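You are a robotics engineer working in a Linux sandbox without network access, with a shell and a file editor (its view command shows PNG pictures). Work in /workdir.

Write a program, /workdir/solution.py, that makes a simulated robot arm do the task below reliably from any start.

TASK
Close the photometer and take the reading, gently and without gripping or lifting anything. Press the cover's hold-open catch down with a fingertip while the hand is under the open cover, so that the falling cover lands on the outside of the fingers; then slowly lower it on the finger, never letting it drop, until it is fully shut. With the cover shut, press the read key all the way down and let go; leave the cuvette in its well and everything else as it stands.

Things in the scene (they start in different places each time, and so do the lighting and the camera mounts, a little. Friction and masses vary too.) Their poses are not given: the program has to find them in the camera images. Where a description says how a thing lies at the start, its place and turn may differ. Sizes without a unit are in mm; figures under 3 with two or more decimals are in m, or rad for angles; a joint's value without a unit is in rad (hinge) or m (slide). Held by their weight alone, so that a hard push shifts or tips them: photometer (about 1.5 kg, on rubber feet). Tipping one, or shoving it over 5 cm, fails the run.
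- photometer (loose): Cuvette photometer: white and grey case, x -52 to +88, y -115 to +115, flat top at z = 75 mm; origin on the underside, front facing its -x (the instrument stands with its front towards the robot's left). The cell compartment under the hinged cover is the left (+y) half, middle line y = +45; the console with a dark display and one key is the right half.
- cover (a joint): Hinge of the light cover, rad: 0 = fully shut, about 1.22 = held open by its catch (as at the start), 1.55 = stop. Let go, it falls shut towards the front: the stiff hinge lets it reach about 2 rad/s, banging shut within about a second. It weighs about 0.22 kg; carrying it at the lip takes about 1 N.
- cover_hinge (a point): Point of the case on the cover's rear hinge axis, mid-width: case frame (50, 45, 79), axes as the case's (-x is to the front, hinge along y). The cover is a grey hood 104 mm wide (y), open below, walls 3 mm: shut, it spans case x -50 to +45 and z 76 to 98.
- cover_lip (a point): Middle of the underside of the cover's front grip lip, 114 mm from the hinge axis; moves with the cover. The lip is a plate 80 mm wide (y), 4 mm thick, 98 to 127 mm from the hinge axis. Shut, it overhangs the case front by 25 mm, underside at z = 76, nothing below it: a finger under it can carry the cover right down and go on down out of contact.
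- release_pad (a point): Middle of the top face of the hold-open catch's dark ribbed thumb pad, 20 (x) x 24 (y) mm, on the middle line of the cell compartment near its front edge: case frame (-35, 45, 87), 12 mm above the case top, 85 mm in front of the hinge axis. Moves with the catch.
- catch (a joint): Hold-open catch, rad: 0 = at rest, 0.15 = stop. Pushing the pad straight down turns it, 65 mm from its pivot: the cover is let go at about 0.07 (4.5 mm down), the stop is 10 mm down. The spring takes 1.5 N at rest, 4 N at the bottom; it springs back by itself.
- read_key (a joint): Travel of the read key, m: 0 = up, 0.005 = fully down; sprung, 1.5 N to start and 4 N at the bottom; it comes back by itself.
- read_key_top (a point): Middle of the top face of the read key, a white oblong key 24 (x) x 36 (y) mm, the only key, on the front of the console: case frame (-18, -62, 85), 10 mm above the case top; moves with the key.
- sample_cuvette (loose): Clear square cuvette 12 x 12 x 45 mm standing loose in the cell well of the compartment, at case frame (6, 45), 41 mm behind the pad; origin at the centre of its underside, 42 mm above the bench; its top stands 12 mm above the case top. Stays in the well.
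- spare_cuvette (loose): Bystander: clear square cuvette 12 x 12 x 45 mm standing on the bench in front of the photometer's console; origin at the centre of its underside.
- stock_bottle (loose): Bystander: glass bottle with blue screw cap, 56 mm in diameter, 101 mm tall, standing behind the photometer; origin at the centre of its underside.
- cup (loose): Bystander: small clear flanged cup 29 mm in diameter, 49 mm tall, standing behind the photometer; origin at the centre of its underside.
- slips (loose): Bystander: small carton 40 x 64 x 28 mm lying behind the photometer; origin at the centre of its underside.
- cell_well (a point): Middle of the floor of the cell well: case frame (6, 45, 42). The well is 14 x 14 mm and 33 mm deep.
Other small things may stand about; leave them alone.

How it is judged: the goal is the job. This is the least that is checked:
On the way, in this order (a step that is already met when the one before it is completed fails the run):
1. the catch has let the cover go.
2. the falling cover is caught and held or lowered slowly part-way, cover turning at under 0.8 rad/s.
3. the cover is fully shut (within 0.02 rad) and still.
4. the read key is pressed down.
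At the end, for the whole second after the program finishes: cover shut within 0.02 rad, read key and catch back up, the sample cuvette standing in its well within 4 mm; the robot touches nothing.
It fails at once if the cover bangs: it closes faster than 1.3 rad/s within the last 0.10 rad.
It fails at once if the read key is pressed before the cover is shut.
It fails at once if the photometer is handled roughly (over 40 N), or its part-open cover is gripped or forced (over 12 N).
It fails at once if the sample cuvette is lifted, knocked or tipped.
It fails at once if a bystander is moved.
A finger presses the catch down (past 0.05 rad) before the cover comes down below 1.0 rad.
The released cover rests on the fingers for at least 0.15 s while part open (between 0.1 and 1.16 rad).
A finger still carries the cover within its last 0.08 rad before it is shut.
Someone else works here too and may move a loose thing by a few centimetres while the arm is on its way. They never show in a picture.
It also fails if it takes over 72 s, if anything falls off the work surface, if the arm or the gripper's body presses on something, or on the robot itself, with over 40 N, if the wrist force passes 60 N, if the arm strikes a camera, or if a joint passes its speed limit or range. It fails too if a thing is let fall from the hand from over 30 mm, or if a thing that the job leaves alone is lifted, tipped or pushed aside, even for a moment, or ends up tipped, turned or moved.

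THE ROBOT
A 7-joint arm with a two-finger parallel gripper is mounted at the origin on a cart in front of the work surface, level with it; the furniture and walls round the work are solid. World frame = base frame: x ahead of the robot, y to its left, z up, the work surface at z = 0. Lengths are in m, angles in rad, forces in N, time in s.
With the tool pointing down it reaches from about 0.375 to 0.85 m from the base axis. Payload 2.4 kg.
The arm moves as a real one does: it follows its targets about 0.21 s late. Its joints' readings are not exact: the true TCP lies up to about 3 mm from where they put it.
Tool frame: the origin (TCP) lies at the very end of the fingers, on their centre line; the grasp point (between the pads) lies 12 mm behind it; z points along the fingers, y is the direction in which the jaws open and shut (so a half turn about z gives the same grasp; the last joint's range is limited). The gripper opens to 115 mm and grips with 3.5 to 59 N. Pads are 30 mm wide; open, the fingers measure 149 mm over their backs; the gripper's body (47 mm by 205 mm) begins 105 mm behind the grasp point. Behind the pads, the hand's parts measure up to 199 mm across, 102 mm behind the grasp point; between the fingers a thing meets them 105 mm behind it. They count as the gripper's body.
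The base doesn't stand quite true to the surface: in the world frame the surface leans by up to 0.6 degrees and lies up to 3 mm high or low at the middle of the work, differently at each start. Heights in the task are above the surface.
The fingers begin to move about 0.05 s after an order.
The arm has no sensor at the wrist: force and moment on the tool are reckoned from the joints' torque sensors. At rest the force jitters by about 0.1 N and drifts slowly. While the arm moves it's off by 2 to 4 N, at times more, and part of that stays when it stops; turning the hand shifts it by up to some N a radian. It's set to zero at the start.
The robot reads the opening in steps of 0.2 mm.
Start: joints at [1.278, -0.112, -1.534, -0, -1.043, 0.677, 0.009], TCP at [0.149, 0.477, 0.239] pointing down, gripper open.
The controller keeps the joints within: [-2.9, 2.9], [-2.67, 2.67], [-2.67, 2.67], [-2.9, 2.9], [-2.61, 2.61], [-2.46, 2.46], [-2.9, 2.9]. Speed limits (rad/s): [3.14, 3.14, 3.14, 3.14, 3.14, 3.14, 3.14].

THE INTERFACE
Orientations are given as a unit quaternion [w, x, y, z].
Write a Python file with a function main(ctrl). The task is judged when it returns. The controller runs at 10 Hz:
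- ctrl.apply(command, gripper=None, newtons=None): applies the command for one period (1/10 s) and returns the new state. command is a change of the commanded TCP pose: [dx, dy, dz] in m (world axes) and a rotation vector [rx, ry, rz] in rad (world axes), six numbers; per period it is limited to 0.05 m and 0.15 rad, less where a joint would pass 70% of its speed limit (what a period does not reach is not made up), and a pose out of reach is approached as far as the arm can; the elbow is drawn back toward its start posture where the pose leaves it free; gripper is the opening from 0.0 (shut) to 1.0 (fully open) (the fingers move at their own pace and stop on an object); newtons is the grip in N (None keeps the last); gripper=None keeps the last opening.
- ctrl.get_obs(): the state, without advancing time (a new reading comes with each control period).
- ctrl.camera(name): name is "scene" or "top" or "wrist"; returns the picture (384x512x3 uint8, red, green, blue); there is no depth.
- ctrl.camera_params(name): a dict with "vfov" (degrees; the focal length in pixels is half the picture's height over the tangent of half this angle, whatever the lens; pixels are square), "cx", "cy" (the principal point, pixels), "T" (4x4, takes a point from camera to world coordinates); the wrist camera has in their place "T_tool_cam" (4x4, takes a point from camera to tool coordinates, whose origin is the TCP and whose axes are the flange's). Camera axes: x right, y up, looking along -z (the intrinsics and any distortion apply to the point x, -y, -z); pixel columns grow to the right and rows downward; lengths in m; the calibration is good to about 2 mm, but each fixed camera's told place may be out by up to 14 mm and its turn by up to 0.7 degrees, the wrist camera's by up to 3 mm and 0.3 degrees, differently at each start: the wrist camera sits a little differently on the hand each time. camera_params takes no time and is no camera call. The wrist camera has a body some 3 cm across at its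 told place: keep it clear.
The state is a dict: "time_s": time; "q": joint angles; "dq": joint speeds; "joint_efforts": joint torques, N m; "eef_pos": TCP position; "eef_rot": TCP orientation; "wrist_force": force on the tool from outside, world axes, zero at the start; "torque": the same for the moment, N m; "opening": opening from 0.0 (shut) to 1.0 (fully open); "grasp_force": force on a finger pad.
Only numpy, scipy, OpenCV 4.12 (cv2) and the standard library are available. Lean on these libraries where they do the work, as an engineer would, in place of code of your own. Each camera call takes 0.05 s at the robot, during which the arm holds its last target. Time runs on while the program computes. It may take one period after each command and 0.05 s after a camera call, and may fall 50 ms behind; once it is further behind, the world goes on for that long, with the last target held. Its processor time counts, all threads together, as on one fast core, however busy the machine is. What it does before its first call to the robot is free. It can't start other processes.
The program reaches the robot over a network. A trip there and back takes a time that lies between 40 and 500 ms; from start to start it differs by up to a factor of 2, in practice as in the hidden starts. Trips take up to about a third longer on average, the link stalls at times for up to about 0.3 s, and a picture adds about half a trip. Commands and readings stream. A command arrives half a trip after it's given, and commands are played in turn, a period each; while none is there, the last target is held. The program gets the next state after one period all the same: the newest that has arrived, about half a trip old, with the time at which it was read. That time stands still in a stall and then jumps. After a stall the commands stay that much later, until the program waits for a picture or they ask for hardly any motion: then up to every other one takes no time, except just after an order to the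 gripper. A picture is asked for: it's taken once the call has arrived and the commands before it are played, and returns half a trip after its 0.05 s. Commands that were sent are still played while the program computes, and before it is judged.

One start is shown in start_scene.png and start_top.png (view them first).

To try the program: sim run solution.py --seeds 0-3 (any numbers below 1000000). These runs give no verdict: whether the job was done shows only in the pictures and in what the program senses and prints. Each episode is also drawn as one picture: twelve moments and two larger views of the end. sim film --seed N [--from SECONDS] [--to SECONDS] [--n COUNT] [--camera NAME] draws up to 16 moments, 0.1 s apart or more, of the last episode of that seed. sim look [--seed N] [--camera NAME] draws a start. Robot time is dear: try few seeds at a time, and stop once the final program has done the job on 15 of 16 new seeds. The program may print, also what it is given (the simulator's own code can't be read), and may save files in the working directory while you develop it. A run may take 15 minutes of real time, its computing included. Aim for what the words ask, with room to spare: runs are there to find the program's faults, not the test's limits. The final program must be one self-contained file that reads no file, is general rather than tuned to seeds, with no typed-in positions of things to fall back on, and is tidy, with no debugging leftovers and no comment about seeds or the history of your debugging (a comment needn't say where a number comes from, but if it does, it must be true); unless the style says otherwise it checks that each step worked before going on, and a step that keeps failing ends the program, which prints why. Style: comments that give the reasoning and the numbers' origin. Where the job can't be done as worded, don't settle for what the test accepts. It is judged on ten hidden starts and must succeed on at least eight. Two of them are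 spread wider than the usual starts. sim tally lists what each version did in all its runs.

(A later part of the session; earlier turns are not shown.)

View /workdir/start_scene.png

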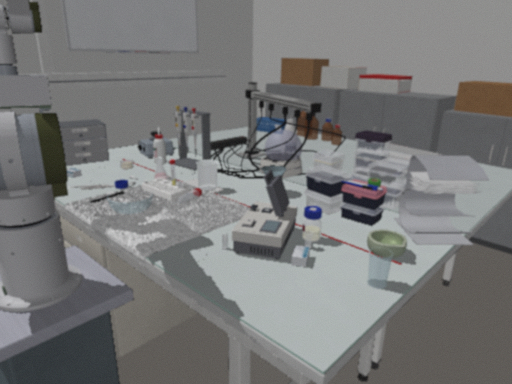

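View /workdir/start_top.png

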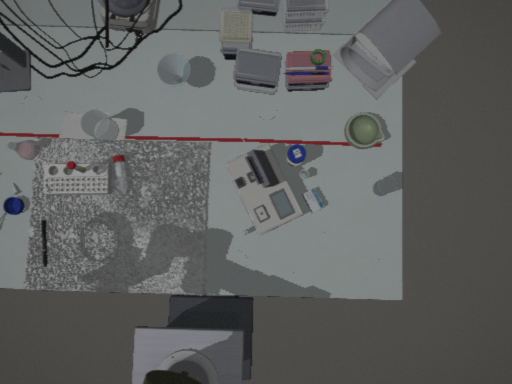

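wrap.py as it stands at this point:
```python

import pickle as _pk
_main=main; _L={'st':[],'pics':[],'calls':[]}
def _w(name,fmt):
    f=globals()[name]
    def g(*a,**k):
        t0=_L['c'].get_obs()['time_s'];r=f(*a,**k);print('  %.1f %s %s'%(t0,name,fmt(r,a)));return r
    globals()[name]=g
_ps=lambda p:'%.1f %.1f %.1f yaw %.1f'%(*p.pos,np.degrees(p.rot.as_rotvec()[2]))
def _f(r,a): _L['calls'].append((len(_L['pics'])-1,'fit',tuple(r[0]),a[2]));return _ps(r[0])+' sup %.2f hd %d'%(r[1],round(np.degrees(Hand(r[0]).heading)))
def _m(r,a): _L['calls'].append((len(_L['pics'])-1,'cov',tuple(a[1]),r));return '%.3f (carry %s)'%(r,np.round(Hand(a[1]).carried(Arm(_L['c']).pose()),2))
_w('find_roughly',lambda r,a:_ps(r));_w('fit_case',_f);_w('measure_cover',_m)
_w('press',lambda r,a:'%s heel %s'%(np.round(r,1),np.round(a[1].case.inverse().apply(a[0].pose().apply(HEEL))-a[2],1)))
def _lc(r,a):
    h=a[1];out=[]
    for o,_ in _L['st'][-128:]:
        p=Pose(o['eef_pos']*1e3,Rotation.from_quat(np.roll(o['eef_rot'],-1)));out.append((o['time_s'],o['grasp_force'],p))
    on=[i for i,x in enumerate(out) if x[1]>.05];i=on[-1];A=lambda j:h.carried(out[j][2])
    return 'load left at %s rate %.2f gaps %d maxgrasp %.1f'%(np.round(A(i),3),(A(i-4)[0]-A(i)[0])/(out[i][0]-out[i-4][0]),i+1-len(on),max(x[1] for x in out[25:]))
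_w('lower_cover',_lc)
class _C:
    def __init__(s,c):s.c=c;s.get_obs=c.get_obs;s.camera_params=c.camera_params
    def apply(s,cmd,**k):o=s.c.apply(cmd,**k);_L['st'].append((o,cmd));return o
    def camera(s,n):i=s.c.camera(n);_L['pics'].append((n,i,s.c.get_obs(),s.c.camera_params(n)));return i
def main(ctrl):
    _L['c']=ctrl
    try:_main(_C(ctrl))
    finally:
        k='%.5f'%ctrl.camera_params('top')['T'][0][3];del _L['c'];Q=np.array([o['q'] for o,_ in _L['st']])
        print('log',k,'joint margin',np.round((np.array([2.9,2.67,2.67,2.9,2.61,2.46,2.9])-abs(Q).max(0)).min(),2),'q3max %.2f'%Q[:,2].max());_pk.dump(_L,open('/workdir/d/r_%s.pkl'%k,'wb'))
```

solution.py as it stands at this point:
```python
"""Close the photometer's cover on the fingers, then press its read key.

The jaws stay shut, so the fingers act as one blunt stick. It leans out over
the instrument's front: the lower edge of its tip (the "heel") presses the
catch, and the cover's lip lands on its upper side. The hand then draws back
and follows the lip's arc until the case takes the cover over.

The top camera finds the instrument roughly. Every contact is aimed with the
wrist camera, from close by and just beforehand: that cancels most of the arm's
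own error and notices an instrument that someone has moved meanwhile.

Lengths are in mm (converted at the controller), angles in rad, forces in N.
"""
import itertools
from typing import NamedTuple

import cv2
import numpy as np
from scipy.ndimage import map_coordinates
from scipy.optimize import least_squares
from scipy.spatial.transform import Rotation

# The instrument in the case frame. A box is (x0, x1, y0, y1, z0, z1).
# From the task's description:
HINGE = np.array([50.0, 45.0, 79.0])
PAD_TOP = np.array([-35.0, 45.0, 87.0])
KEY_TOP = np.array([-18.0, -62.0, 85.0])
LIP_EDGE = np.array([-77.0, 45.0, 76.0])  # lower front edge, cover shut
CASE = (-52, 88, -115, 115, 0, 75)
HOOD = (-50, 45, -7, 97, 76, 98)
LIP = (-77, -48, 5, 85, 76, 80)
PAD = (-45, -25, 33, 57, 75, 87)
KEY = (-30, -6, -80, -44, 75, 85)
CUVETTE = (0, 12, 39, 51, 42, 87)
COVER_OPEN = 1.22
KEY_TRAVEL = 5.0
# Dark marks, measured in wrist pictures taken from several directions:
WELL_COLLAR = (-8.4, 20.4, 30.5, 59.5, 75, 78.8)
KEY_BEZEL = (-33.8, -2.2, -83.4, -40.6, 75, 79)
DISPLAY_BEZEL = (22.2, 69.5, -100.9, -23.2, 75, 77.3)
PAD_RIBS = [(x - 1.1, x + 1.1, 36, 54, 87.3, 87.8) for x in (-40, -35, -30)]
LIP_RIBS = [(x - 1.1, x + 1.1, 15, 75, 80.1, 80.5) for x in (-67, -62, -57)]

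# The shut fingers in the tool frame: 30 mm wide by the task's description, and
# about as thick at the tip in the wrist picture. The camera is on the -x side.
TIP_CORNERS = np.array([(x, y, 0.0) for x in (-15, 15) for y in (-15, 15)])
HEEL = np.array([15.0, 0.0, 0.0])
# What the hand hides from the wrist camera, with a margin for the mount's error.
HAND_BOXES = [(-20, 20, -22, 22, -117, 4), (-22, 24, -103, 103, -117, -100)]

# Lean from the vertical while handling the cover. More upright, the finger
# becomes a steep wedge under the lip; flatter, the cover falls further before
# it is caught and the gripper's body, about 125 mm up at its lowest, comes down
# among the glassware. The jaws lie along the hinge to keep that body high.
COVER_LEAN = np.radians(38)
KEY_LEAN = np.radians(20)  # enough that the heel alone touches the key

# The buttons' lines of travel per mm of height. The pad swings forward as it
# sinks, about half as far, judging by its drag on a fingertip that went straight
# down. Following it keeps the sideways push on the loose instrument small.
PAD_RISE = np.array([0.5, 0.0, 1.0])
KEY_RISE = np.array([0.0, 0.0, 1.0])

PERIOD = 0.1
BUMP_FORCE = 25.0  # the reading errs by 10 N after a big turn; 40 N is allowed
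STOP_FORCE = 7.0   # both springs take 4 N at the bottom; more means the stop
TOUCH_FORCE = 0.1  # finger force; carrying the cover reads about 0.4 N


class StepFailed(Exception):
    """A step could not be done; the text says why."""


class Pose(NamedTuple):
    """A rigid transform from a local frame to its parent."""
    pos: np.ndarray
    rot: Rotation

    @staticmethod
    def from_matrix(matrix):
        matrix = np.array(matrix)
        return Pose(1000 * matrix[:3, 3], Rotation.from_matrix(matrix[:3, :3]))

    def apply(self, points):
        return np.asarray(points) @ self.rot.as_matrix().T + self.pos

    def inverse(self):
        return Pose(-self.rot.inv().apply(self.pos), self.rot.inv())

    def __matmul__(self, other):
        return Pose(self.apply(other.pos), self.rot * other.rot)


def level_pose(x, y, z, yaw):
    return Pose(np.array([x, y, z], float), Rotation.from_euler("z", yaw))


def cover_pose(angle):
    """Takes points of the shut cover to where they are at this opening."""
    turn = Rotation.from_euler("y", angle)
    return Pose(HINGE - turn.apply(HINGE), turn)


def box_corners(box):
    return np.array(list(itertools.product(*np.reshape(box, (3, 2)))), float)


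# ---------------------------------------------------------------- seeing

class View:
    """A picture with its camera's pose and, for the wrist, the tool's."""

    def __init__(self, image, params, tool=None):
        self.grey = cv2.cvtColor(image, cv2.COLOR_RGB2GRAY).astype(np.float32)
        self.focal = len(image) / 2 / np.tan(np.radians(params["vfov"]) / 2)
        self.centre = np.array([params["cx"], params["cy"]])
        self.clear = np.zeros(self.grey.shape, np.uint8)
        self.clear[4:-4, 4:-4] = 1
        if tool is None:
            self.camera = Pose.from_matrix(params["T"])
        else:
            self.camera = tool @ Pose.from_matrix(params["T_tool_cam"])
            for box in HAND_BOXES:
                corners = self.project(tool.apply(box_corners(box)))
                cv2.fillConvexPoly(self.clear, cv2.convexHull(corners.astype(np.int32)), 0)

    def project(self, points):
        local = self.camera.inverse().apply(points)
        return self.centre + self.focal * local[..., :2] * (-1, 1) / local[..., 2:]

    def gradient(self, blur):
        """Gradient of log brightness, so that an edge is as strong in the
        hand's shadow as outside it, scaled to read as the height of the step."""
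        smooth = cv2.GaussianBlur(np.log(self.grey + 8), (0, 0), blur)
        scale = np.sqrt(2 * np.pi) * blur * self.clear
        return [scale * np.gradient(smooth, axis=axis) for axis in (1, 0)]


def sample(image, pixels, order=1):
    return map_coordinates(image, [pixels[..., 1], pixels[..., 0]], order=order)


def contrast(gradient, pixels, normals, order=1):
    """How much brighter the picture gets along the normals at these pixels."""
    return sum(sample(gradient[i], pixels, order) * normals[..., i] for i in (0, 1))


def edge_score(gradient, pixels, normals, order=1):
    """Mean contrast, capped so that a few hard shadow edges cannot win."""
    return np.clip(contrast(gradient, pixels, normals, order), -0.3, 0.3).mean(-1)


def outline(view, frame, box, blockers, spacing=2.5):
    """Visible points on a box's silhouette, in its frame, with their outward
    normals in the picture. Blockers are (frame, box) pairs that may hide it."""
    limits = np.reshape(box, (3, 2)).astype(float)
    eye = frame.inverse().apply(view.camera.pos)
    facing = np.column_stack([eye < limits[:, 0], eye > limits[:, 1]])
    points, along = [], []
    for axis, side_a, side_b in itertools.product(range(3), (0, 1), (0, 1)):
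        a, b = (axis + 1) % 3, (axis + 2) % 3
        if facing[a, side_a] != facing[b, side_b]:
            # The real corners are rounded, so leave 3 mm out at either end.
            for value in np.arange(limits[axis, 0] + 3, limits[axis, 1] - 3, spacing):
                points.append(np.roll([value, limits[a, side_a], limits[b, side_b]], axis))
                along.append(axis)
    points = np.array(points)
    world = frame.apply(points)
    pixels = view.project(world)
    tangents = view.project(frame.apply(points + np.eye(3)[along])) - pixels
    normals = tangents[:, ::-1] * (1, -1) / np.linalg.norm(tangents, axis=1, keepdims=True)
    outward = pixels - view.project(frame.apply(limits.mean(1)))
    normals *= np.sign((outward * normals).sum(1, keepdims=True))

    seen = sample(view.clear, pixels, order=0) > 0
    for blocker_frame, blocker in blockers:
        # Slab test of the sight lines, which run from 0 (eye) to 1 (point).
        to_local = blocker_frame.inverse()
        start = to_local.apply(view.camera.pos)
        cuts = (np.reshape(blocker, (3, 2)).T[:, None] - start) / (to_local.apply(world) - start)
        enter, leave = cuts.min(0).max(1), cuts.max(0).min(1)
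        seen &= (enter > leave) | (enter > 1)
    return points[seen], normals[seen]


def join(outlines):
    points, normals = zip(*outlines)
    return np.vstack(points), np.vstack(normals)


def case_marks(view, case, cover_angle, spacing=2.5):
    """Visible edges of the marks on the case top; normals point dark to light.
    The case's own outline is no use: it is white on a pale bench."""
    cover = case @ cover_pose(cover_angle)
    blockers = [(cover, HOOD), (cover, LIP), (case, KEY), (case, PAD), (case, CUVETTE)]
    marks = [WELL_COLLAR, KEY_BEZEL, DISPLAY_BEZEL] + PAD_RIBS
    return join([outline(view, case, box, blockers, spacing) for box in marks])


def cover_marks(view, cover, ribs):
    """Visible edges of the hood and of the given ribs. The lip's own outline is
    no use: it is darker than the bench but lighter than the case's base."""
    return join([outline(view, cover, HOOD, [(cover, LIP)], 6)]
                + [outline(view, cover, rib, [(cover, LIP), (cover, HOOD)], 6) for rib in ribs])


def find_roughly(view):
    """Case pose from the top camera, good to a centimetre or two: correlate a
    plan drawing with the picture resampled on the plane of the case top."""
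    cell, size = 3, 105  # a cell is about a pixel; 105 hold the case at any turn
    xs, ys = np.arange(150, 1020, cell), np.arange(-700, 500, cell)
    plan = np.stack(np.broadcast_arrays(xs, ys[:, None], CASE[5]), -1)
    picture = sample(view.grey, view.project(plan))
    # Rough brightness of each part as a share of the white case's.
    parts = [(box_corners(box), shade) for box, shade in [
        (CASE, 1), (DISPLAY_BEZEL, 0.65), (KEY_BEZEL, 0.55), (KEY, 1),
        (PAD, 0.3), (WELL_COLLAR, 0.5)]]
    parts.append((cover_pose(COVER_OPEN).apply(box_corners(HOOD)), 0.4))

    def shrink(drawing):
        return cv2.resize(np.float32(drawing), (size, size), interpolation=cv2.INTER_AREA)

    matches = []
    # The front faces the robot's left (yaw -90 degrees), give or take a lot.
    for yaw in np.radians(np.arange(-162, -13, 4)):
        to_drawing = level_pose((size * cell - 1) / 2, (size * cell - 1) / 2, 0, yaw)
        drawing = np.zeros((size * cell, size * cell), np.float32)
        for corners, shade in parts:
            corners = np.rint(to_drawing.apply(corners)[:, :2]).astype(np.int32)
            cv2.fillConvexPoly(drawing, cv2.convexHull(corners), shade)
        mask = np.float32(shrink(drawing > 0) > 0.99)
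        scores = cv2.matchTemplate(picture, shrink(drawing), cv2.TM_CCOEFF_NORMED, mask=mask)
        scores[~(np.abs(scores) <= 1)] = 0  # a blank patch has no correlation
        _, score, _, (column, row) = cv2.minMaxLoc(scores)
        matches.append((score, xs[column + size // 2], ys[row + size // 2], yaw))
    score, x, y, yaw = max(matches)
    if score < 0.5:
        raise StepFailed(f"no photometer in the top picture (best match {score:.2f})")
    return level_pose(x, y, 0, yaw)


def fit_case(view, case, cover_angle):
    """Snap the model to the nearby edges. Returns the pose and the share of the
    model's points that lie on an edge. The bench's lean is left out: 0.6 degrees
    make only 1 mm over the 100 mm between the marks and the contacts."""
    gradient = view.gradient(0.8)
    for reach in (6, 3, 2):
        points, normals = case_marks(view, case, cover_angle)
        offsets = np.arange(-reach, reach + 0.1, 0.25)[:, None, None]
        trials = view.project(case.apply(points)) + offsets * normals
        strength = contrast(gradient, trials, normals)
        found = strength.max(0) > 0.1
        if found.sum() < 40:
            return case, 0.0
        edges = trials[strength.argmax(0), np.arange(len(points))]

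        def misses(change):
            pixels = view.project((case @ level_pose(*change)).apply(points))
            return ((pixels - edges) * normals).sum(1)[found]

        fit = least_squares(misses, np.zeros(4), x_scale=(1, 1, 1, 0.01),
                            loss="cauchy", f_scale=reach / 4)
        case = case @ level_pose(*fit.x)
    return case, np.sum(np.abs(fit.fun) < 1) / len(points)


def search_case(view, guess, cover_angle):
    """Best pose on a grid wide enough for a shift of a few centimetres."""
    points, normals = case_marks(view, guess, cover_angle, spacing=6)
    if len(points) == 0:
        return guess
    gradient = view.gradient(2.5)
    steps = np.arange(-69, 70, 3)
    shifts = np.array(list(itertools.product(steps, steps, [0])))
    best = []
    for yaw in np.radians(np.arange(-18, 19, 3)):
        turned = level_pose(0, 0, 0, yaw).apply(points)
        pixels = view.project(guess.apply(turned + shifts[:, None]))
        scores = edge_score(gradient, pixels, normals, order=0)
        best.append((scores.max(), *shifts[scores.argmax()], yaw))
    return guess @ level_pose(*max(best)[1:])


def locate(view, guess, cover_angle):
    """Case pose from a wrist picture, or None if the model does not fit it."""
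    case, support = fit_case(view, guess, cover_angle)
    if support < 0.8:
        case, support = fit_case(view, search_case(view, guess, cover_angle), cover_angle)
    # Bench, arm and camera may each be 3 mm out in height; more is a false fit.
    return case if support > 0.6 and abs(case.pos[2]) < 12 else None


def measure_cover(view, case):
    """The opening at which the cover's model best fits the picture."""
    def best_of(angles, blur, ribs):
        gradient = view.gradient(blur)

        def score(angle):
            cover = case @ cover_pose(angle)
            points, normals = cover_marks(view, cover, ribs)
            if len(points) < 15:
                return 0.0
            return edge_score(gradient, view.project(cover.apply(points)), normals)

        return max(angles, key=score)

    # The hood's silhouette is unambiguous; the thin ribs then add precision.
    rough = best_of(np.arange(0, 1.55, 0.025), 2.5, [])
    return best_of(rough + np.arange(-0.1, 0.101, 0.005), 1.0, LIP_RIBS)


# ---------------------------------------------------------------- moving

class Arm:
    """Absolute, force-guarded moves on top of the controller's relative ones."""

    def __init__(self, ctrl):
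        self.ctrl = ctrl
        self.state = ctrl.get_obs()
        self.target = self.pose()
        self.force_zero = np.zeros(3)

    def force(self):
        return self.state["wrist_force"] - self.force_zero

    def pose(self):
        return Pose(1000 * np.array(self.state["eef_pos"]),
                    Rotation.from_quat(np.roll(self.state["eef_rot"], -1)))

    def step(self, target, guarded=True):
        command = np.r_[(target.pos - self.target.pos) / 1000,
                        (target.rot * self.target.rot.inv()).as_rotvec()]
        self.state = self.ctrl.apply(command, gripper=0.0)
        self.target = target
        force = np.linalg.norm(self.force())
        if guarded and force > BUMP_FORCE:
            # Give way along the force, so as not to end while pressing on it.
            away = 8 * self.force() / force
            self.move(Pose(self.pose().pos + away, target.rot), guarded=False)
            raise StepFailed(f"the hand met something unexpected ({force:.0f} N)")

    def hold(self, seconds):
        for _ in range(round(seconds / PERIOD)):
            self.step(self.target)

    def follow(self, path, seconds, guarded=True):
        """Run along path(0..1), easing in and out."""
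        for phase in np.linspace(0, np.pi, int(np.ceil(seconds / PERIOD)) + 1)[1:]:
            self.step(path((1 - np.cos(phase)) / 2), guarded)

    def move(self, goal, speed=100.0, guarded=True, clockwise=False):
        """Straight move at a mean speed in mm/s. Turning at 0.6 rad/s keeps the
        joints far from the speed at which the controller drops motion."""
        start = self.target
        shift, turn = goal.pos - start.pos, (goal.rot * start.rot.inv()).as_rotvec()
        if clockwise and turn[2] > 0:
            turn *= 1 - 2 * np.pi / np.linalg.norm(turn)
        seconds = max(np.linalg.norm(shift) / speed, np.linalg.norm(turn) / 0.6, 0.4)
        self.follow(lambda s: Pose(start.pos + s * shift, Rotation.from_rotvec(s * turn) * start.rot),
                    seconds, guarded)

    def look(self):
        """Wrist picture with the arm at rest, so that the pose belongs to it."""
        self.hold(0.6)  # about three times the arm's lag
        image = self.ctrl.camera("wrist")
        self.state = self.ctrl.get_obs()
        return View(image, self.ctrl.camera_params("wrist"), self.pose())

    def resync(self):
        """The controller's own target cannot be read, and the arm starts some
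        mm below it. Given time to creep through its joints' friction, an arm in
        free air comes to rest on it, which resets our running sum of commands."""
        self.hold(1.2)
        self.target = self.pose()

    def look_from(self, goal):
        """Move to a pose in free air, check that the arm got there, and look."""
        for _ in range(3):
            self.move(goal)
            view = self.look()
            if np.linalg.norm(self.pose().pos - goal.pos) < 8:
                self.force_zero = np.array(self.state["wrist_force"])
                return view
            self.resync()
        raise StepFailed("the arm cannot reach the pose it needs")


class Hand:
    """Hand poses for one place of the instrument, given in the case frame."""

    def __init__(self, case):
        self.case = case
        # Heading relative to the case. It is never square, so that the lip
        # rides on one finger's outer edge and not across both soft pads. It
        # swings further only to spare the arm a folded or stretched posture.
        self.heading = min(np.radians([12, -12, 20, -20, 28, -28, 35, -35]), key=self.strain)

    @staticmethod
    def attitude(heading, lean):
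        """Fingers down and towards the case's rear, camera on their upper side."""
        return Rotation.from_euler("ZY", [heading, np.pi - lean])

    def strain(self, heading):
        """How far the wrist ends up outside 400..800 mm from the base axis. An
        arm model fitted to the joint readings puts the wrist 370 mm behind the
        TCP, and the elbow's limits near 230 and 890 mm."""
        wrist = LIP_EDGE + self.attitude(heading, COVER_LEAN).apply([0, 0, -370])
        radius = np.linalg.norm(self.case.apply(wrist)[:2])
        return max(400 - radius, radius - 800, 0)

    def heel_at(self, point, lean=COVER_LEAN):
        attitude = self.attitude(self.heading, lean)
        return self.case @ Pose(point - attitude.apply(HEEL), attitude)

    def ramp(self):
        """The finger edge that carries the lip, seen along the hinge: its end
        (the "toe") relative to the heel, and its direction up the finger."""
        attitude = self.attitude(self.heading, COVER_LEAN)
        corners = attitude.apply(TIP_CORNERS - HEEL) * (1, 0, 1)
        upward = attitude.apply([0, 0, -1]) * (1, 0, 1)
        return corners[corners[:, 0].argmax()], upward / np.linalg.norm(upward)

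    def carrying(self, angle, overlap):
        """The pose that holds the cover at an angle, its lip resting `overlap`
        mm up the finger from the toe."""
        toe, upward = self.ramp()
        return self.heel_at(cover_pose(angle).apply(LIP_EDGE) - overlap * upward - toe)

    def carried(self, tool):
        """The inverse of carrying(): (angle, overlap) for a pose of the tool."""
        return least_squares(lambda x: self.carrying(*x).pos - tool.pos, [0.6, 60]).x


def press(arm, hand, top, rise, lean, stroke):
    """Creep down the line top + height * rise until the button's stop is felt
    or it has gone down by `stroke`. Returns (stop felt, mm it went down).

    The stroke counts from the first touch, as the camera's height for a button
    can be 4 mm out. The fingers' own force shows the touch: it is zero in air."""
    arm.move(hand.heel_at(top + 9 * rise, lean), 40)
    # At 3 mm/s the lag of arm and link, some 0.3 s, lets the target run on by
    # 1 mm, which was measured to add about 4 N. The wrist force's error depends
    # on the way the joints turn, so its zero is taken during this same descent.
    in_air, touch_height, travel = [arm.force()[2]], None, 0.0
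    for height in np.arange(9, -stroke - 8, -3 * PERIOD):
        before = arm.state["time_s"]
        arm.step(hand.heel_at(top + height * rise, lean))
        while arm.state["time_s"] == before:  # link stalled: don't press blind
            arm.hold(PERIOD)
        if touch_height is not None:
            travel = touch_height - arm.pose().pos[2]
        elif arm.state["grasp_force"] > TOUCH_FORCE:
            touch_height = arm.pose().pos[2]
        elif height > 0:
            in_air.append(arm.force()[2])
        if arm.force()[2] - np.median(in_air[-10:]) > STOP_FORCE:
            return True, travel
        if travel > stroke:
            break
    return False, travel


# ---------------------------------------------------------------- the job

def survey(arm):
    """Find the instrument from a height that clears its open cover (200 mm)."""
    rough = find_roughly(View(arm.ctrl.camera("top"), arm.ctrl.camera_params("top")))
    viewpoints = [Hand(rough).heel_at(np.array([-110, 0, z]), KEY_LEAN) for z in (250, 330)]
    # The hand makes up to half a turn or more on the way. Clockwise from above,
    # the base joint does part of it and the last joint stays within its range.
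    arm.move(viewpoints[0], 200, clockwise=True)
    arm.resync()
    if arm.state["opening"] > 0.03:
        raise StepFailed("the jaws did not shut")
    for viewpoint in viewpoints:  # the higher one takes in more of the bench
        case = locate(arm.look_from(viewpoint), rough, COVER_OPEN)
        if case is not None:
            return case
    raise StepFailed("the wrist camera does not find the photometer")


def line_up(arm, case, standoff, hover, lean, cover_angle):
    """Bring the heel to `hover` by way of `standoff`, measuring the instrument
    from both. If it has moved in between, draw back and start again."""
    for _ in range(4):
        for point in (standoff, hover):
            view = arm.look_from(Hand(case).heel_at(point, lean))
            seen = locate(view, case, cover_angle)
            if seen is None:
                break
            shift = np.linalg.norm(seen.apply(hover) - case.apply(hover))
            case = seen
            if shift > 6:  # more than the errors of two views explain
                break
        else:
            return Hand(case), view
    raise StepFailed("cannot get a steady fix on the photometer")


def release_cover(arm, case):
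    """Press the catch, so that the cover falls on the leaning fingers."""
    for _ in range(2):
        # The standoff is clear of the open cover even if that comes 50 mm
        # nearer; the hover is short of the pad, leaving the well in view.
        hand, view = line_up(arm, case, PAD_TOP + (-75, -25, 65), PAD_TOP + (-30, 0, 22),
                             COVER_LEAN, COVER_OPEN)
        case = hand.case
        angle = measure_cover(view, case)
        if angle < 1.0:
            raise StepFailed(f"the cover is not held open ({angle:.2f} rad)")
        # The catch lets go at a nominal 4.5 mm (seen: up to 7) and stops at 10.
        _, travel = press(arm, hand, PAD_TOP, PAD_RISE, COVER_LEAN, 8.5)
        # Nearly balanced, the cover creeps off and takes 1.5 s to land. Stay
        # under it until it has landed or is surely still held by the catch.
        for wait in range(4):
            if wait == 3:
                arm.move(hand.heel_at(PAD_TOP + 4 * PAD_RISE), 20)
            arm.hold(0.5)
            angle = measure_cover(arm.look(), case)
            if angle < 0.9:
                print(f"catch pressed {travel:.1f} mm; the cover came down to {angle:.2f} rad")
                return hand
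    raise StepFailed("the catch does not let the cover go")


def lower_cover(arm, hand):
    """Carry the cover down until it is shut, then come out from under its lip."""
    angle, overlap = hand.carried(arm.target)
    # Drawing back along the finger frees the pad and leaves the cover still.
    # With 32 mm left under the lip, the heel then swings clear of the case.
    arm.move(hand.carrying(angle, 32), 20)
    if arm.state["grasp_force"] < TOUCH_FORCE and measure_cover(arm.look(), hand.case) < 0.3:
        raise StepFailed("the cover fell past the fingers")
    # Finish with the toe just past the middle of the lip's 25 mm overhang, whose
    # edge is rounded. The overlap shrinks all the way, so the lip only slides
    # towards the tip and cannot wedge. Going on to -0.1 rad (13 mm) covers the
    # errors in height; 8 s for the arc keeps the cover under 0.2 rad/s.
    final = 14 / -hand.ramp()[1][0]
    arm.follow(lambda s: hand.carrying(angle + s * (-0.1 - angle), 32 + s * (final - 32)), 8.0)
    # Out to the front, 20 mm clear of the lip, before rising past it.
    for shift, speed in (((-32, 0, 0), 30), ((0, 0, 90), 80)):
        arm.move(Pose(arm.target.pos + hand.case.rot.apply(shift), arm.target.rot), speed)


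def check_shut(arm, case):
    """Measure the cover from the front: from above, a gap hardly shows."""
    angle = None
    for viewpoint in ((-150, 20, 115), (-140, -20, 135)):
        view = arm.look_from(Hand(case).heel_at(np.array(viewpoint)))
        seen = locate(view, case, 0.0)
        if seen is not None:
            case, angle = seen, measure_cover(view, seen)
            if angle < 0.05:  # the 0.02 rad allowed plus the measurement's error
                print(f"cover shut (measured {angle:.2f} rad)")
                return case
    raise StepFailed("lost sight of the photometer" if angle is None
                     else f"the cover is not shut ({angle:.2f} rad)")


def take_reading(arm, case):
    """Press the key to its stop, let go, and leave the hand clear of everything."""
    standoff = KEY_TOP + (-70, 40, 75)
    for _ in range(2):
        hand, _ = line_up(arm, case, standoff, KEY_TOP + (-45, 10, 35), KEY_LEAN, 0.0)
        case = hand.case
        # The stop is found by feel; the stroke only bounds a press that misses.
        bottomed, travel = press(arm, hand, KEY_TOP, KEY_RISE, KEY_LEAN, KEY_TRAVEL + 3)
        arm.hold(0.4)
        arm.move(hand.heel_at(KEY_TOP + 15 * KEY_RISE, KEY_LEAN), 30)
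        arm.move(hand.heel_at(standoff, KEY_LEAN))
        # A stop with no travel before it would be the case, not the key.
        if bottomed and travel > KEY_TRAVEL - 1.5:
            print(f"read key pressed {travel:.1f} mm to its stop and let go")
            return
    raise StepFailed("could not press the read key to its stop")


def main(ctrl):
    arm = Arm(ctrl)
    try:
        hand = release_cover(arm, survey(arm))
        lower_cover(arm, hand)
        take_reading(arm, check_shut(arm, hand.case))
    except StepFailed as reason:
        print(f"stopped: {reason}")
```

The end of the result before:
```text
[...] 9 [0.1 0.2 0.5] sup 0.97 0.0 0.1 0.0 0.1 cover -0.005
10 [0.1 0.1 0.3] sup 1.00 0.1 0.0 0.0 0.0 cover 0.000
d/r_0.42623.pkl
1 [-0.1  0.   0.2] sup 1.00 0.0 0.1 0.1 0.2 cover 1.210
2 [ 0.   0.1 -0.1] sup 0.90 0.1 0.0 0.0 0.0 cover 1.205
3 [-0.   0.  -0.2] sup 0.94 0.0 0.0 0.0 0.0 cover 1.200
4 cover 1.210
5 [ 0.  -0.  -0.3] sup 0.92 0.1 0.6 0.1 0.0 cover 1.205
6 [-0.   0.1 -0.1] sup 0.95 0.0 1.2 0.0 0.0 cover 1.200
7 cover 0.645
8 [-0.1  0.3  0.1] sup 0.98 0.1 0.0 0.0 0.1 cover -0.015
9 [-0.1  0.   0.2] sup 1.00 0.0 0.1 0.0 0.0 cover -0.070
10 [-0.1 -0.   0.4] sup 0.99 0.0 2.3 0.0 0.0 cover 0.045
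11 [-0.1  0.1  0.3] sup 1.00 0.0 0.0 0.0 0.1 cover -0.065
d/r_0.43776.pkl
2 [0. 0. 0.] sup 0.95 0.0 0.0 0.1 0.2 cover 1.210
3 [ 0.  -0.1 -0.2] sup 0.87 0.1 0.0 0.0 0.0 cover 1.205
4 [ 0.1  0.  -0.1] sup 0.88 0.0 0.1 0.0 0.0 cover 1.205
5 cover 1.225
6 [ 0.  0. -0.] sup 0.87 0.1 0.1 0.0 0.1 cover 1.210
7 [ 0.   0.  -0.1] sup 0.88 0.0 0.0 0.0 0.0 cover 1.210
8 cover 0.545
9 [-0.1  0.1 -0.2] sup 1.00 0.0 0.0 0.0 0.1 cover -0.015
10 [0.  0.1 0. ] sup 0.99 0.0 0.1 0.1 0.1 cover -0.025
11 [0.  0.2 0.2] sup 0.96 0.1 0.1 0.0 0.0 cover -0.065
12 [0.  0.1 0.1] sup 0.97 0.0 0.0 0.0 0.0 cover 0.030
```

```bash
cd /workdir; sed -i 's/if angle < 0.05:/if angle < 0.04:/' solution.py; rm -f looks.txt; for s in $(seq 50 129); do echo $s $(sim look --seed $s --camera top | cut -d' ' -f2) >> looks.txt; done; cat > sc.py <<'E'
from solution import *
import pickle,sys
p=pickle.load(open('d/p_0.43681.pkl','rb'))['top'][1]
r=find_roughly(View(cv2.imread(sys.argv[2])[:,:,::-1].copy(),p));h=Hand(r)
print(sys.argv[1],int(r.pos[0]),int(r.pos[1]),round(np.degrees(r.rot.as_rotvec()[2])),round(np.degrees(h.heading)),round(h.strain(h.heading)))
E
cat looks.txt | OMP_NUM_THREADS=1 xargs -P4 -n2 python3 sc.py > sc.txt; wc -l sc.txt; for k in 2 3 4 5; do echo col $k; sort -n -k$k sc.txt | (head -3); sort -n -k$k sc.txt| tail -3; done
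```

```text
80 sc.txt
col 2
111 402 -283 -82 -12 0
67 429 -298 -78 -12 0
127 432 -187 -62 -20 0
52 612 -115 -102 12 0
87 618 -31 -82 12 0
95 636 20 -78 12 0
col 3
98 474 -346 -74 -12 0
60 441 -340 -86 12 0
123 507 -331 -102 12 0
84 594 32 -70 12 0
126 591 44 -62 12 0
59 552 44 -46 12 0
col 4
119 576 -118 -110 12 0
51 531 -187 -110 12 0
89 513 -64 -110 12 0
99 525 -76 -54 -12 0
70 561 -49 -50 12 0
59 552 44 -46 12 0
col 5
75 462 -268 -54 -28 0
127 432 -187 -62 -20 0
107 465 -193 -70 -12 0
95 636 20 -78 12 0
96 549 -28 -86 12 0
97 543 -157 -74 12 0
```

```bash
cd /workdir; grep -n "angle < 0.0" solution.py; cat solution.py wrap.py > dev.py; for s in 13 111 11 59; do sim run dev.py --seeds $s; done; sim tally
```

```text
553:            if angle < 0.04:  # the 0.02 rad allowed plus the measurement's error
seed 13: ran (48.68 s, 1.14 s of it while the program computed)
  peaks (forces smoothed over 0.04 s; joint_speed as a share of its limit): {'wrist_N': 10.35, 'joint_speed': 0.2}
  printed:
      0.1 find_roughly 663.0 56.0 0.0 yaw -90.0
      7.3 fit_case 663.0 56.0 0.0 yaw -90.0 sup 0.00 hd 12
      7.6 fit_case 646.6 42.7 4.5 yaw -89.8 sup 0.97 hd 12
      9.4 fit_case 646.3 44.1 3.5 yaw -89.5 sup 0.88 hd 12
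      10.8 fit_case 646.6 44.2 3.8 yaw -89.6 sup 0.89 hd 12
      10.8 measure_cover 1.205 (carry [ 0.6 28.2])
      11.0 press [0.  8.6] heel [ -5.2  -0.8 -11.8]
      20.5 measure_cover 0.555 (carry [ 0.6  69.48])
    catch pressed 8.6 mm; the cover came down to 0.56 rad
      20.6 lower_cover load left at [ -0.629 -58.625] rate -0.00 gaps 27 maxgrasp 1.0
      34.0 fit_case 646.9 44.1 4.2 yaw -90.0 sup 0.96 hd 12
      34.0 measure_cover -0.020 (carry [-3.000e-02 -7.593e+01])
    cover shut (measured -0.02 rad)
      35.8 fit_case 647.2 43.4 5.7 yaw -89.9 sup 0.99 hd 12
      37.1 fit_case 646.6 44.0 5.5 yaw -89.7 sup 0.96 hd 12
      37.1 press [1.  5.5] heel [ 0.5 -0.8 -8.5]
    read key pressed 5.5 mm to its stop and let go
    log 0.43776 joint margin 0.85 q3max -0.95
seed 13 drawn, picture: /workdir/pics/film_10_13.png
1 run
seed 111: ran (47.78 s, 1.14 s of it while the program computed)
  peaks (forces smoothed over 0.04 s; joint_speed as a share of its limit): {'wrist_N': 11.03, 'joint_speed': 0.39}
  printed:
      0.1 find_roughly 444.0 -286.0 0.0 yaw -82.0
      7.2 fit_case 445.1 -286.7 3.0 yaw -81.2 sup 0.29 hd -12
      7.5 fit_case 443.2 -272.8 4.1 yaw -81.4 sup 0.99 hd -12
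      9.2 fit_case 443.0 -271.2 3.4 yaw -81.3 sup 0.90 hd -12
      10.8 fit_case 443.8 -271.3 3.0 yaw -81.4 sup 0.93 hd -12
      10.8 measure_cover 1.205 (carry [ 0.61 27.2 ])
      10.9 press [0.  8.7] heel [-4.7 -0.  -9.6]
      19.9 measure_cover 0.585 (carry [ 0.61 68.75])
    catch pressed 8.7 mm; the cover came down to 0.59 rad
      20.1 lower_cover load left at [2.300e-02 2.481e+01] rate 0.10 gaps 0 maxgrasp 0.7
      33.5 fit_case 444.8 -270.1 3.7 yaw -81.5 sup 0.93 hd -12
      33.5 measure_cover -0.015 (carry [-3.000e-02 -7.541e+01])
    cover shut (measured -0.01 rad)
      35.3 fit_case 444.5 -271.4 4.8 yaw -81.5 sup 0.98 hd -12
      36.7 fit_case 443.5 -271.0 4.7 yaw -81.4 sup 1.00 hd -12
      36.7 press [1.  5.3] heel [ 0.1 -0.1 -7.5]
    read key pressed 5.3 mm to its stop and let go
    log 0.43889 joint margin 0.62 q3max -1.54
seed 111 drawn, picture: /workdir/pics/film_11_111.png
1 run
seed 11: ran (46.38 s, 1.21 s of it while the program computed)
  peaks (forces smoothed over 0.04 s; joint_speed as a share of its limit): {'wrist_N': 10.73, 'joint_speed': 0.2}
  printed:
      0.1 find_roughly 513.0 -202.0 0.0 yaw -114.0
      8.1 fit_case 512.6 -201.4 10.0 yaw -113.5 sup 0.19 hd 12
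      8.4 fit_case 527.4 -198.4 -4.9 yaw -115.2 sup 1.00 hd 12
      10.3 fit_case 527.8 -198.7 -5.6 yaw -115.2 sup 0.93 hd 12
      11.7 fit_case 527.6 -199.1 -5.7 yaw -115.4 sup 0.86 hd 12
      11.7 measure_cover 1.215 (carry [ 0.61 27.25])
      11.9 press [0.  8.6] heel [-2.6 -0.1 -5.5]
      19.4 measure_cover 0.615 (carry [ 0.64 68.17])
    catch pressed 8.6 mm; the cover came down to 0.62 rad
      19.6 lower_cover load left at [ 0.048 24.207] rate 0.12 gaps 0 maxgrasp 0.7
      32.8 fit_case 528.1 -198.6 -5.2 yaw -115.4 sup 1.00 hd 12
      32.8 measure_cover -0.005 (carry [-2.000e-02 -7.532e+01])
    cover shut (measured -0.00 rad)
      34.6 fit_case 528.2 -198.5 -4.0 yaw -115.3 sup 0.98 hd 12
      36.1 fit_case 528.2 -198.0 -3.9 yaw -115.2 sup 1.00 hd 12
      36.1 press [1.  5.3] heel [ 0.2 -0.1 -4.7]
    read key pressed 5.3 mm to its stop and let go
    log 0.39672 joint margin 0.75 q3max -1.27
seed 11 drawn, picture: /workdir/pics/film_12_11.png
1 run
seed 59: ran (45.22 s, 1.17 s of it while the program computed)
  peaks (forces smoothed over 0.04 s; joint_speed as a share of its limit): {'wrist_N': 11.38, 'joint_speed': 0.31}
  printed:
      0.1 find_roughly 591.0 14.0 0.0 yaw -46.0
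      6.2 fit_case 589.8 17.9 2.8 yaw -47.4 sup 0.54 hd 12
      6.4 fit_case 596.8 24.0 1.8 yaw -47.3 sup 0.99 hd 12
      8.2 fit_case 597.2 24.3 0.4 yaw -47.1 sup 0.93 hd 12
      9.6 fit_case 596.8 23.7 0.6 yaw -47.2 sup 0.93 hd 12
      9.6 measure_cover 1.215 (carry [ 0.61 27.57])
      9.8 press [0.  8.5] heel [-3.8  0.1 -7.5]
      17.9 measure_cover 0.625 (carry [ 0.63 68.3 ])
    catch pressed 8.5 mm; the cover came down to 0.63 rad
      18.1 lower_cover load left at [ 0.026 24.748] rate 0.11 gaps 0 maxgrasp 0.7
      31.4 fit_case 597.9 23.7 0.3 yaw -47.8 sup 1.00 hd 12
      31.4 measure_cover -0.005 (carry [-4.000e-02 -7.879e+01])
    cover shut (measured -0.00 rad)
      33.2 fit_case 597.7 23.4 2.6 yaw -47.9 sup 1.00 hd 12
      34.5 fit_case 597.0 23.0 2.0 yaw -47.8 sup 0.98 hd 12
      34.5 press [1.  5.3] heel [ 0.1 -0.  -6. ]
    read key pressed 5.3 mm to its stop and let go
    log 0.42063 joint margin 0.6 q3max -1.54
seed 59 drawn, picture: /workdir/pics/film_13_59.png
1 run
version 1, probe.py: 2 runs, on seeds 0-1; peak wrist force 0 N, highest fall 0 mm, largest shift of a thing to be left alone 0 mm
version 2, probe2.py: 1 runs, on seeds 0; peak wrist force 60 N, highest fall 0 mm, largest shift of a thing to be left alone 0 mm
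version 3, probe2.py: 1 runs, on seeds 0; peak wrist force 1 N, highest fall 0 mm, largest shift of a thing to be left alone 0 mm
version 4, dev.py: 1 runs, on seeds 0; peak wrist force 12 N, highest fall 0 mm, largest shift of a thing to be left alone 0 mm
version 5, dev.py: 4 runs, on seeds 1,7,13,44; peak wrist force 14 N, highest fall 0 mm, largest shift of a thing to be left alone 0 mm
version 6, dev.py: 4 runs, on seeds 11,13,59,111; peak wrist force 11 N, highest fall 0 mm, largest shift of a thing to be left alone 2 mm
The program as it stands hasn't run.
```

```bash
cd /workdir; sim film --seed 13 --from 28 --to 33.5 --n 6 --camera wrist; cp pics/$(ls -t pics | head -1) z.png; python3 -c "
from solution import *
import pickle
L=pickle.load(open('d/r_0.43776.pkl','rb'));cv2.imwrite('m.png',cv2.resize(L['pics'][0][1][80:260,20:260,::-1],None,fx=4,fy=4,interpolation=cv2.INTER_CUBIC))
D=pickle.load(open('d/p_0.43533.pkl','rb'));a,b=View(*D['top']),View(*D['scene'])
for n,u,v in [('beaker top',(475,210),(1540,430)),('tube top',(357,425),(1370,432)),('lying cap',(597,385),(1502,580))]:
  print(n,least_squares(lambda x:np.r_[a.project(x)-np.array(u)/5-(0,90),b.project(x)-(np.array(v)-(850,0))/5-70],[600,200,50]).x.round())"
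```

View /workdir/z.png

View /workdir/m.png

```text
picture: /workdir/pics/part_2_13.png
beaker top [738. 269. 127.]
tube top [616. 323. 145.]
lying cap [655. 227.  31.]
```

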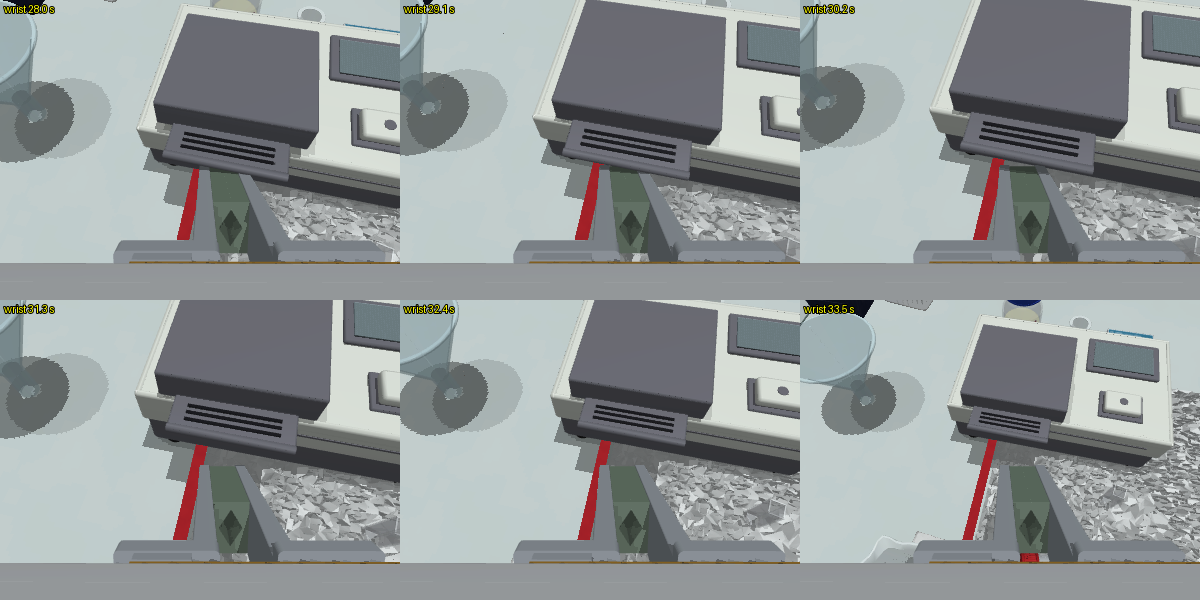

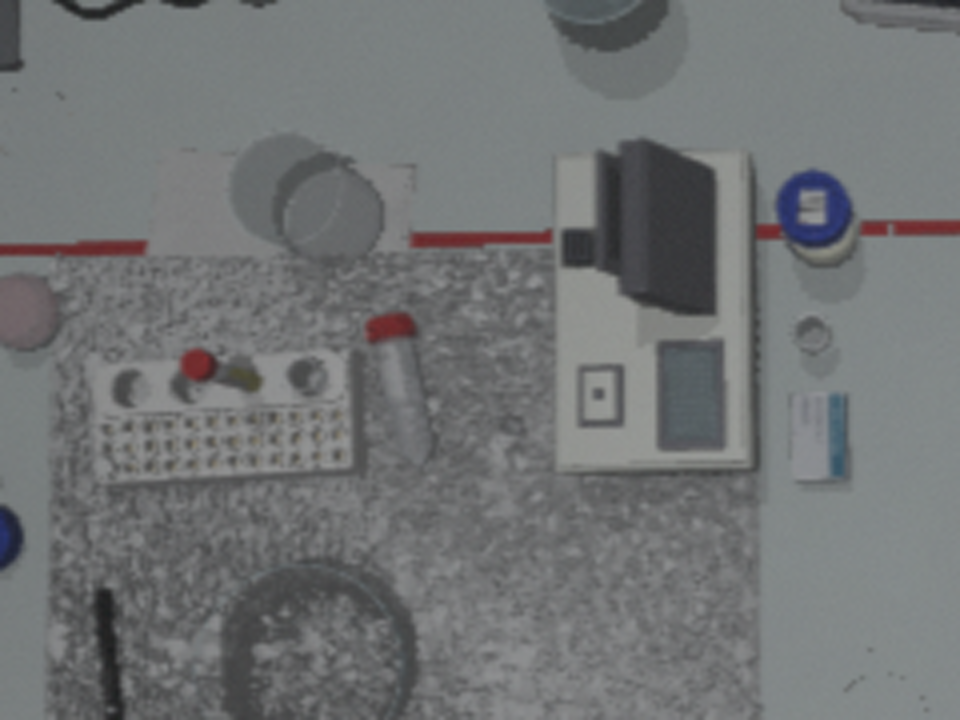

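```bash
cd /workdir; python3 - <<'E'
s=open('solution.py').read()
def rep(a,b):
    global s
    assert s.count(a)==1,a
    s=s.replace(a,b)
def between(a,b,new):
    global s
    i=s.index(a);j=s.index(b,i);s=s[:i]+new+s[j:]
between("# Lean from the vertical","KEY_LEAN =",'''# Lean from the vertical while handling the cover. More upright, the finger
# becomes a steep wedge under the lip and its tip comes down to the cuvette's
# top; flatter, the cover falls further and the hand reaches out among the
# glassware. The jaws lie along the hinge, which keeps the wide body high.
COVER_LEAN = np.radians(33)
''')
between("def lower_cover","def check_shut",'''def lower_cover(arm, hand):
    """Carry the cover down until it is shut, then come out from under its lip."""
    angle, _ = hand.carried(arm.target)
    _, upward = hand.ramp()
    # Drawing back along the finger frees the pad and leaves the cover still.
    # With 35 mm left under the lip, the heel then swings clear of the case.
    start = np.array([angle, 35])
    arm.move(hand.carrying(*start), 20)
    if arm.state["grasp_force"] < TOUCH_FORCE and measure_cover(arm.look(), hand.case) < 0.3:
        raise StepFailed("the cover fell past the fingers")

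    # Follow the lip's arc, at under 0.2 rad/s, until the toe is 14 mm into the
    # 25 mm overhang and 10 mm below the shut lip: each margin is over twice the
    # 4 mm aiming error. The overlap shrinks all the way, so the lip only ever
    # slides towards the tip and cannot wedge.
    overlap = 14 / -upward[0]
    gap = overlap * upward[2] - 10
    end = np.array([gap / (HINGE[0] - LIP_EDGE[0]), overlap])
    arm.follow(lambda s: hand.carrying(*(start + s * (end - start))), 6.0)

    # Back out level: the lip slides down the sloping finger until the cover is
    # home, wherever exactly that is, and the finger goes on to clear it by 7 mm.
    # Leaving along its own axis, the hand then sweeps no new room near the bench.
    back = np.array([gap * upward[0] / upward[2] - 7, 0, 0])
    for shift, speed in ((back, 5), (90 * upward, 60)):
        arm.move(Pose(arm.target.pos + hand.case.rot.apply(shift), arm.target.rot), speed)
        arm.hold(0.3)  # let the lagging arm arrive, so that it cuts no corner


''')
rep("((-150, 20, 115), (-140, -20, 135))","((-155, 30, 130), (-140, -10, 140))")
open('solution.py','w').write(s)
w=open('wrap.py').read()
w=w.replace("_L['st'][-128:]","_L['st'][-130:]");open('wrap.py','w').write(w)
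E
python3 -c "
from solution import *
# clearance of the falling lip to the hand's body, and of the fingertip to the cuvette
for hd in (12,35,-35):
  h=Hand(level_pose(0,0,0,0));h.heading=np.radians(hd);T=h.heel_at(PAD_TOP-10*PAD_RISE);a,o=h.carried(T)
  P=np.vstack([T.inverse().apply(cover_pose(t).apply([[-77,y,80] for y in range(5,86,5)])) for t in np.linspace(a,1.22,30)])
  d=np.linalg.norm(P-P.clip([-24,-103,-250],[24,103,-104]),axis=1).min();print(hd,round(a,2),round(o),round(d),T.apply(TIP_CORNERS)[:2].round().tolist())
"
cat solution.py wrap.py > dev.py; for s in 13 44; do sim run dev.py --seeds $s; done; sim tally | tail -2
```

```text
12 0.67 73 23 [[-12.0, 36.0, 93.0], [-19.0, 65.0, 93.0]]
35 0.73 77 12 [[-11.0, 47.0, 93.0], [-28.0, 72.0, 93.0]]
-35 0.73 77 12 [[-28.0, 18.0, 93.0], [-11.0, 43.0, 93.0]]
seed 13: ran (51.16 s, 1.31 s of it while the program computed)
  peaks (forces smoothed over 0.04 s; joint_speed as a share of its limit): {'wrist_N': 10.63, 'joint_speed': 0.2}
  printed:
      0.1 find_roughly 663.0 56.0 0.0 yaw -90.0
      7.3 fit_case 663.0 56.0 0.0 yaw -90.0 sup 0.00 hd 12
      7.6 fit_case 646.6 42.7 4.5 yaw -89.8 sup 0.97 hd 12
      9.4 fit_case 646.5 43.8 3.5 yaw -89.6 sup 0.91 hd 12
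      10.8 fit_case 646.6 43.8 3.8 yaw -89.7 sup 0.89 hd 12
      10.8 measure_cover 1.225 (carry [ 0.63 31.76])
      11.0 press [0.  8.6] heel [ -5.1  -0.9 -11.6]
      20.4 measure_cover 0.965 (carry [ 0.65 74.37])
      22.0 measure_cover 0.610 (carry [ 0.65 74.3 ])
    catch pressed 8.6 mm; the cover came down to 0.61 rad
      22.1 lower_cover load left at [1.2000e-02 1.4075e+01] rate 0.07 gaps 0 maxgrasp 0.7
      36.3 fit_case 647.1 43.9 4.7 yaw -90.0 sup 0.96 hd 12
      36.3 measure_cover -0.020 (carry [-8.000e-02 -9.395e+01])
    cover shut (measured -0.02 rad)
      38.1 fit_case 647.1 43.5 5.8 yaw -89.8 sup 0.99 hd 12
      39.6 fit_case 646.8 43.5 5.7 yaw -89.8 sup 0.97 hd 12
      39.6 press [1.  5.5] heel [ 0.6 -0.8 -8.8]
    read key pressed 5.5 mm to its stop and let go
    log 0.43776 joint margin 0.93 q3max -0.95
seed 13 drawn, picture: /workdir/pics/film_14_13.png
1 run
seed 44: ran (49.93 s, 0.95 s of it while the program computed)
  peaks (forces smoothed over 0.04 s; joint_speed as a share of its limit): {'wrist_N': 11.64, 'joint_speed': 0.29}
  printed:
      0.1 find_roughly 450.0 -241.0 0.0 yaw -42.0
      7.4 fit_case 440.0 -239.3 1.3 yaw -44.0 sup 1.00 hd -35
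      9.2 fit_case 440.2 -238.6 -0.2 yaw -43.9 sup 0.99 hd -35
      10.6 fit_case 440.9 -239.1 -0.3 yaw -43.9 sup 0.93 hd -35
      10.6 measure_cover 1.205 (carry [ 0.66 32.98])
      10.8 press [0.  8.5] heel [ -5.3  -0.1 -10.4]
      20.1 measure_cover 0.710 (carry [ 0.71 77.25])
    catch pressed 8.5 mm; the cover came down to 0.71 rad
      20.2 lower_cover load left at [ 0.026 15.016] rate 0.12 gaps 0 maxgrasp 0.5
      35.0 fit_case 441.3 -237.7 0.2 yaw -44.3 sup 0.92 hd -35
      35.0 measure_cover -0.020 (carry [  -0.23 -111.64])
    cover shut (measured -0.02 rad)
      36.8 fit_case 440.2 -239.3 2.5 yaw -44.0 sup 1.00 hd -35
      38.1 fit_case 440.0 -239.9 2.3 yaw -44.0 sup 1.00 hd -35
      38.1 press [1.  5.3] heel [ 0.1 -0.1 -9.2]
    read key pressed 5.3 mm to its stop and let go
    log 0.42623 joint margin 0.41 q3max -1.53
seed 44 drawn, picture: /workdir/pics/film_15_44.png
1 run
version 7, dev.py: 2 runs, on seeds 13,44; peak wrist force 12 N, highest fall 0 mm, largest shift of a thing to be left alone 0 mm
The program as it stands hasn't run.
```

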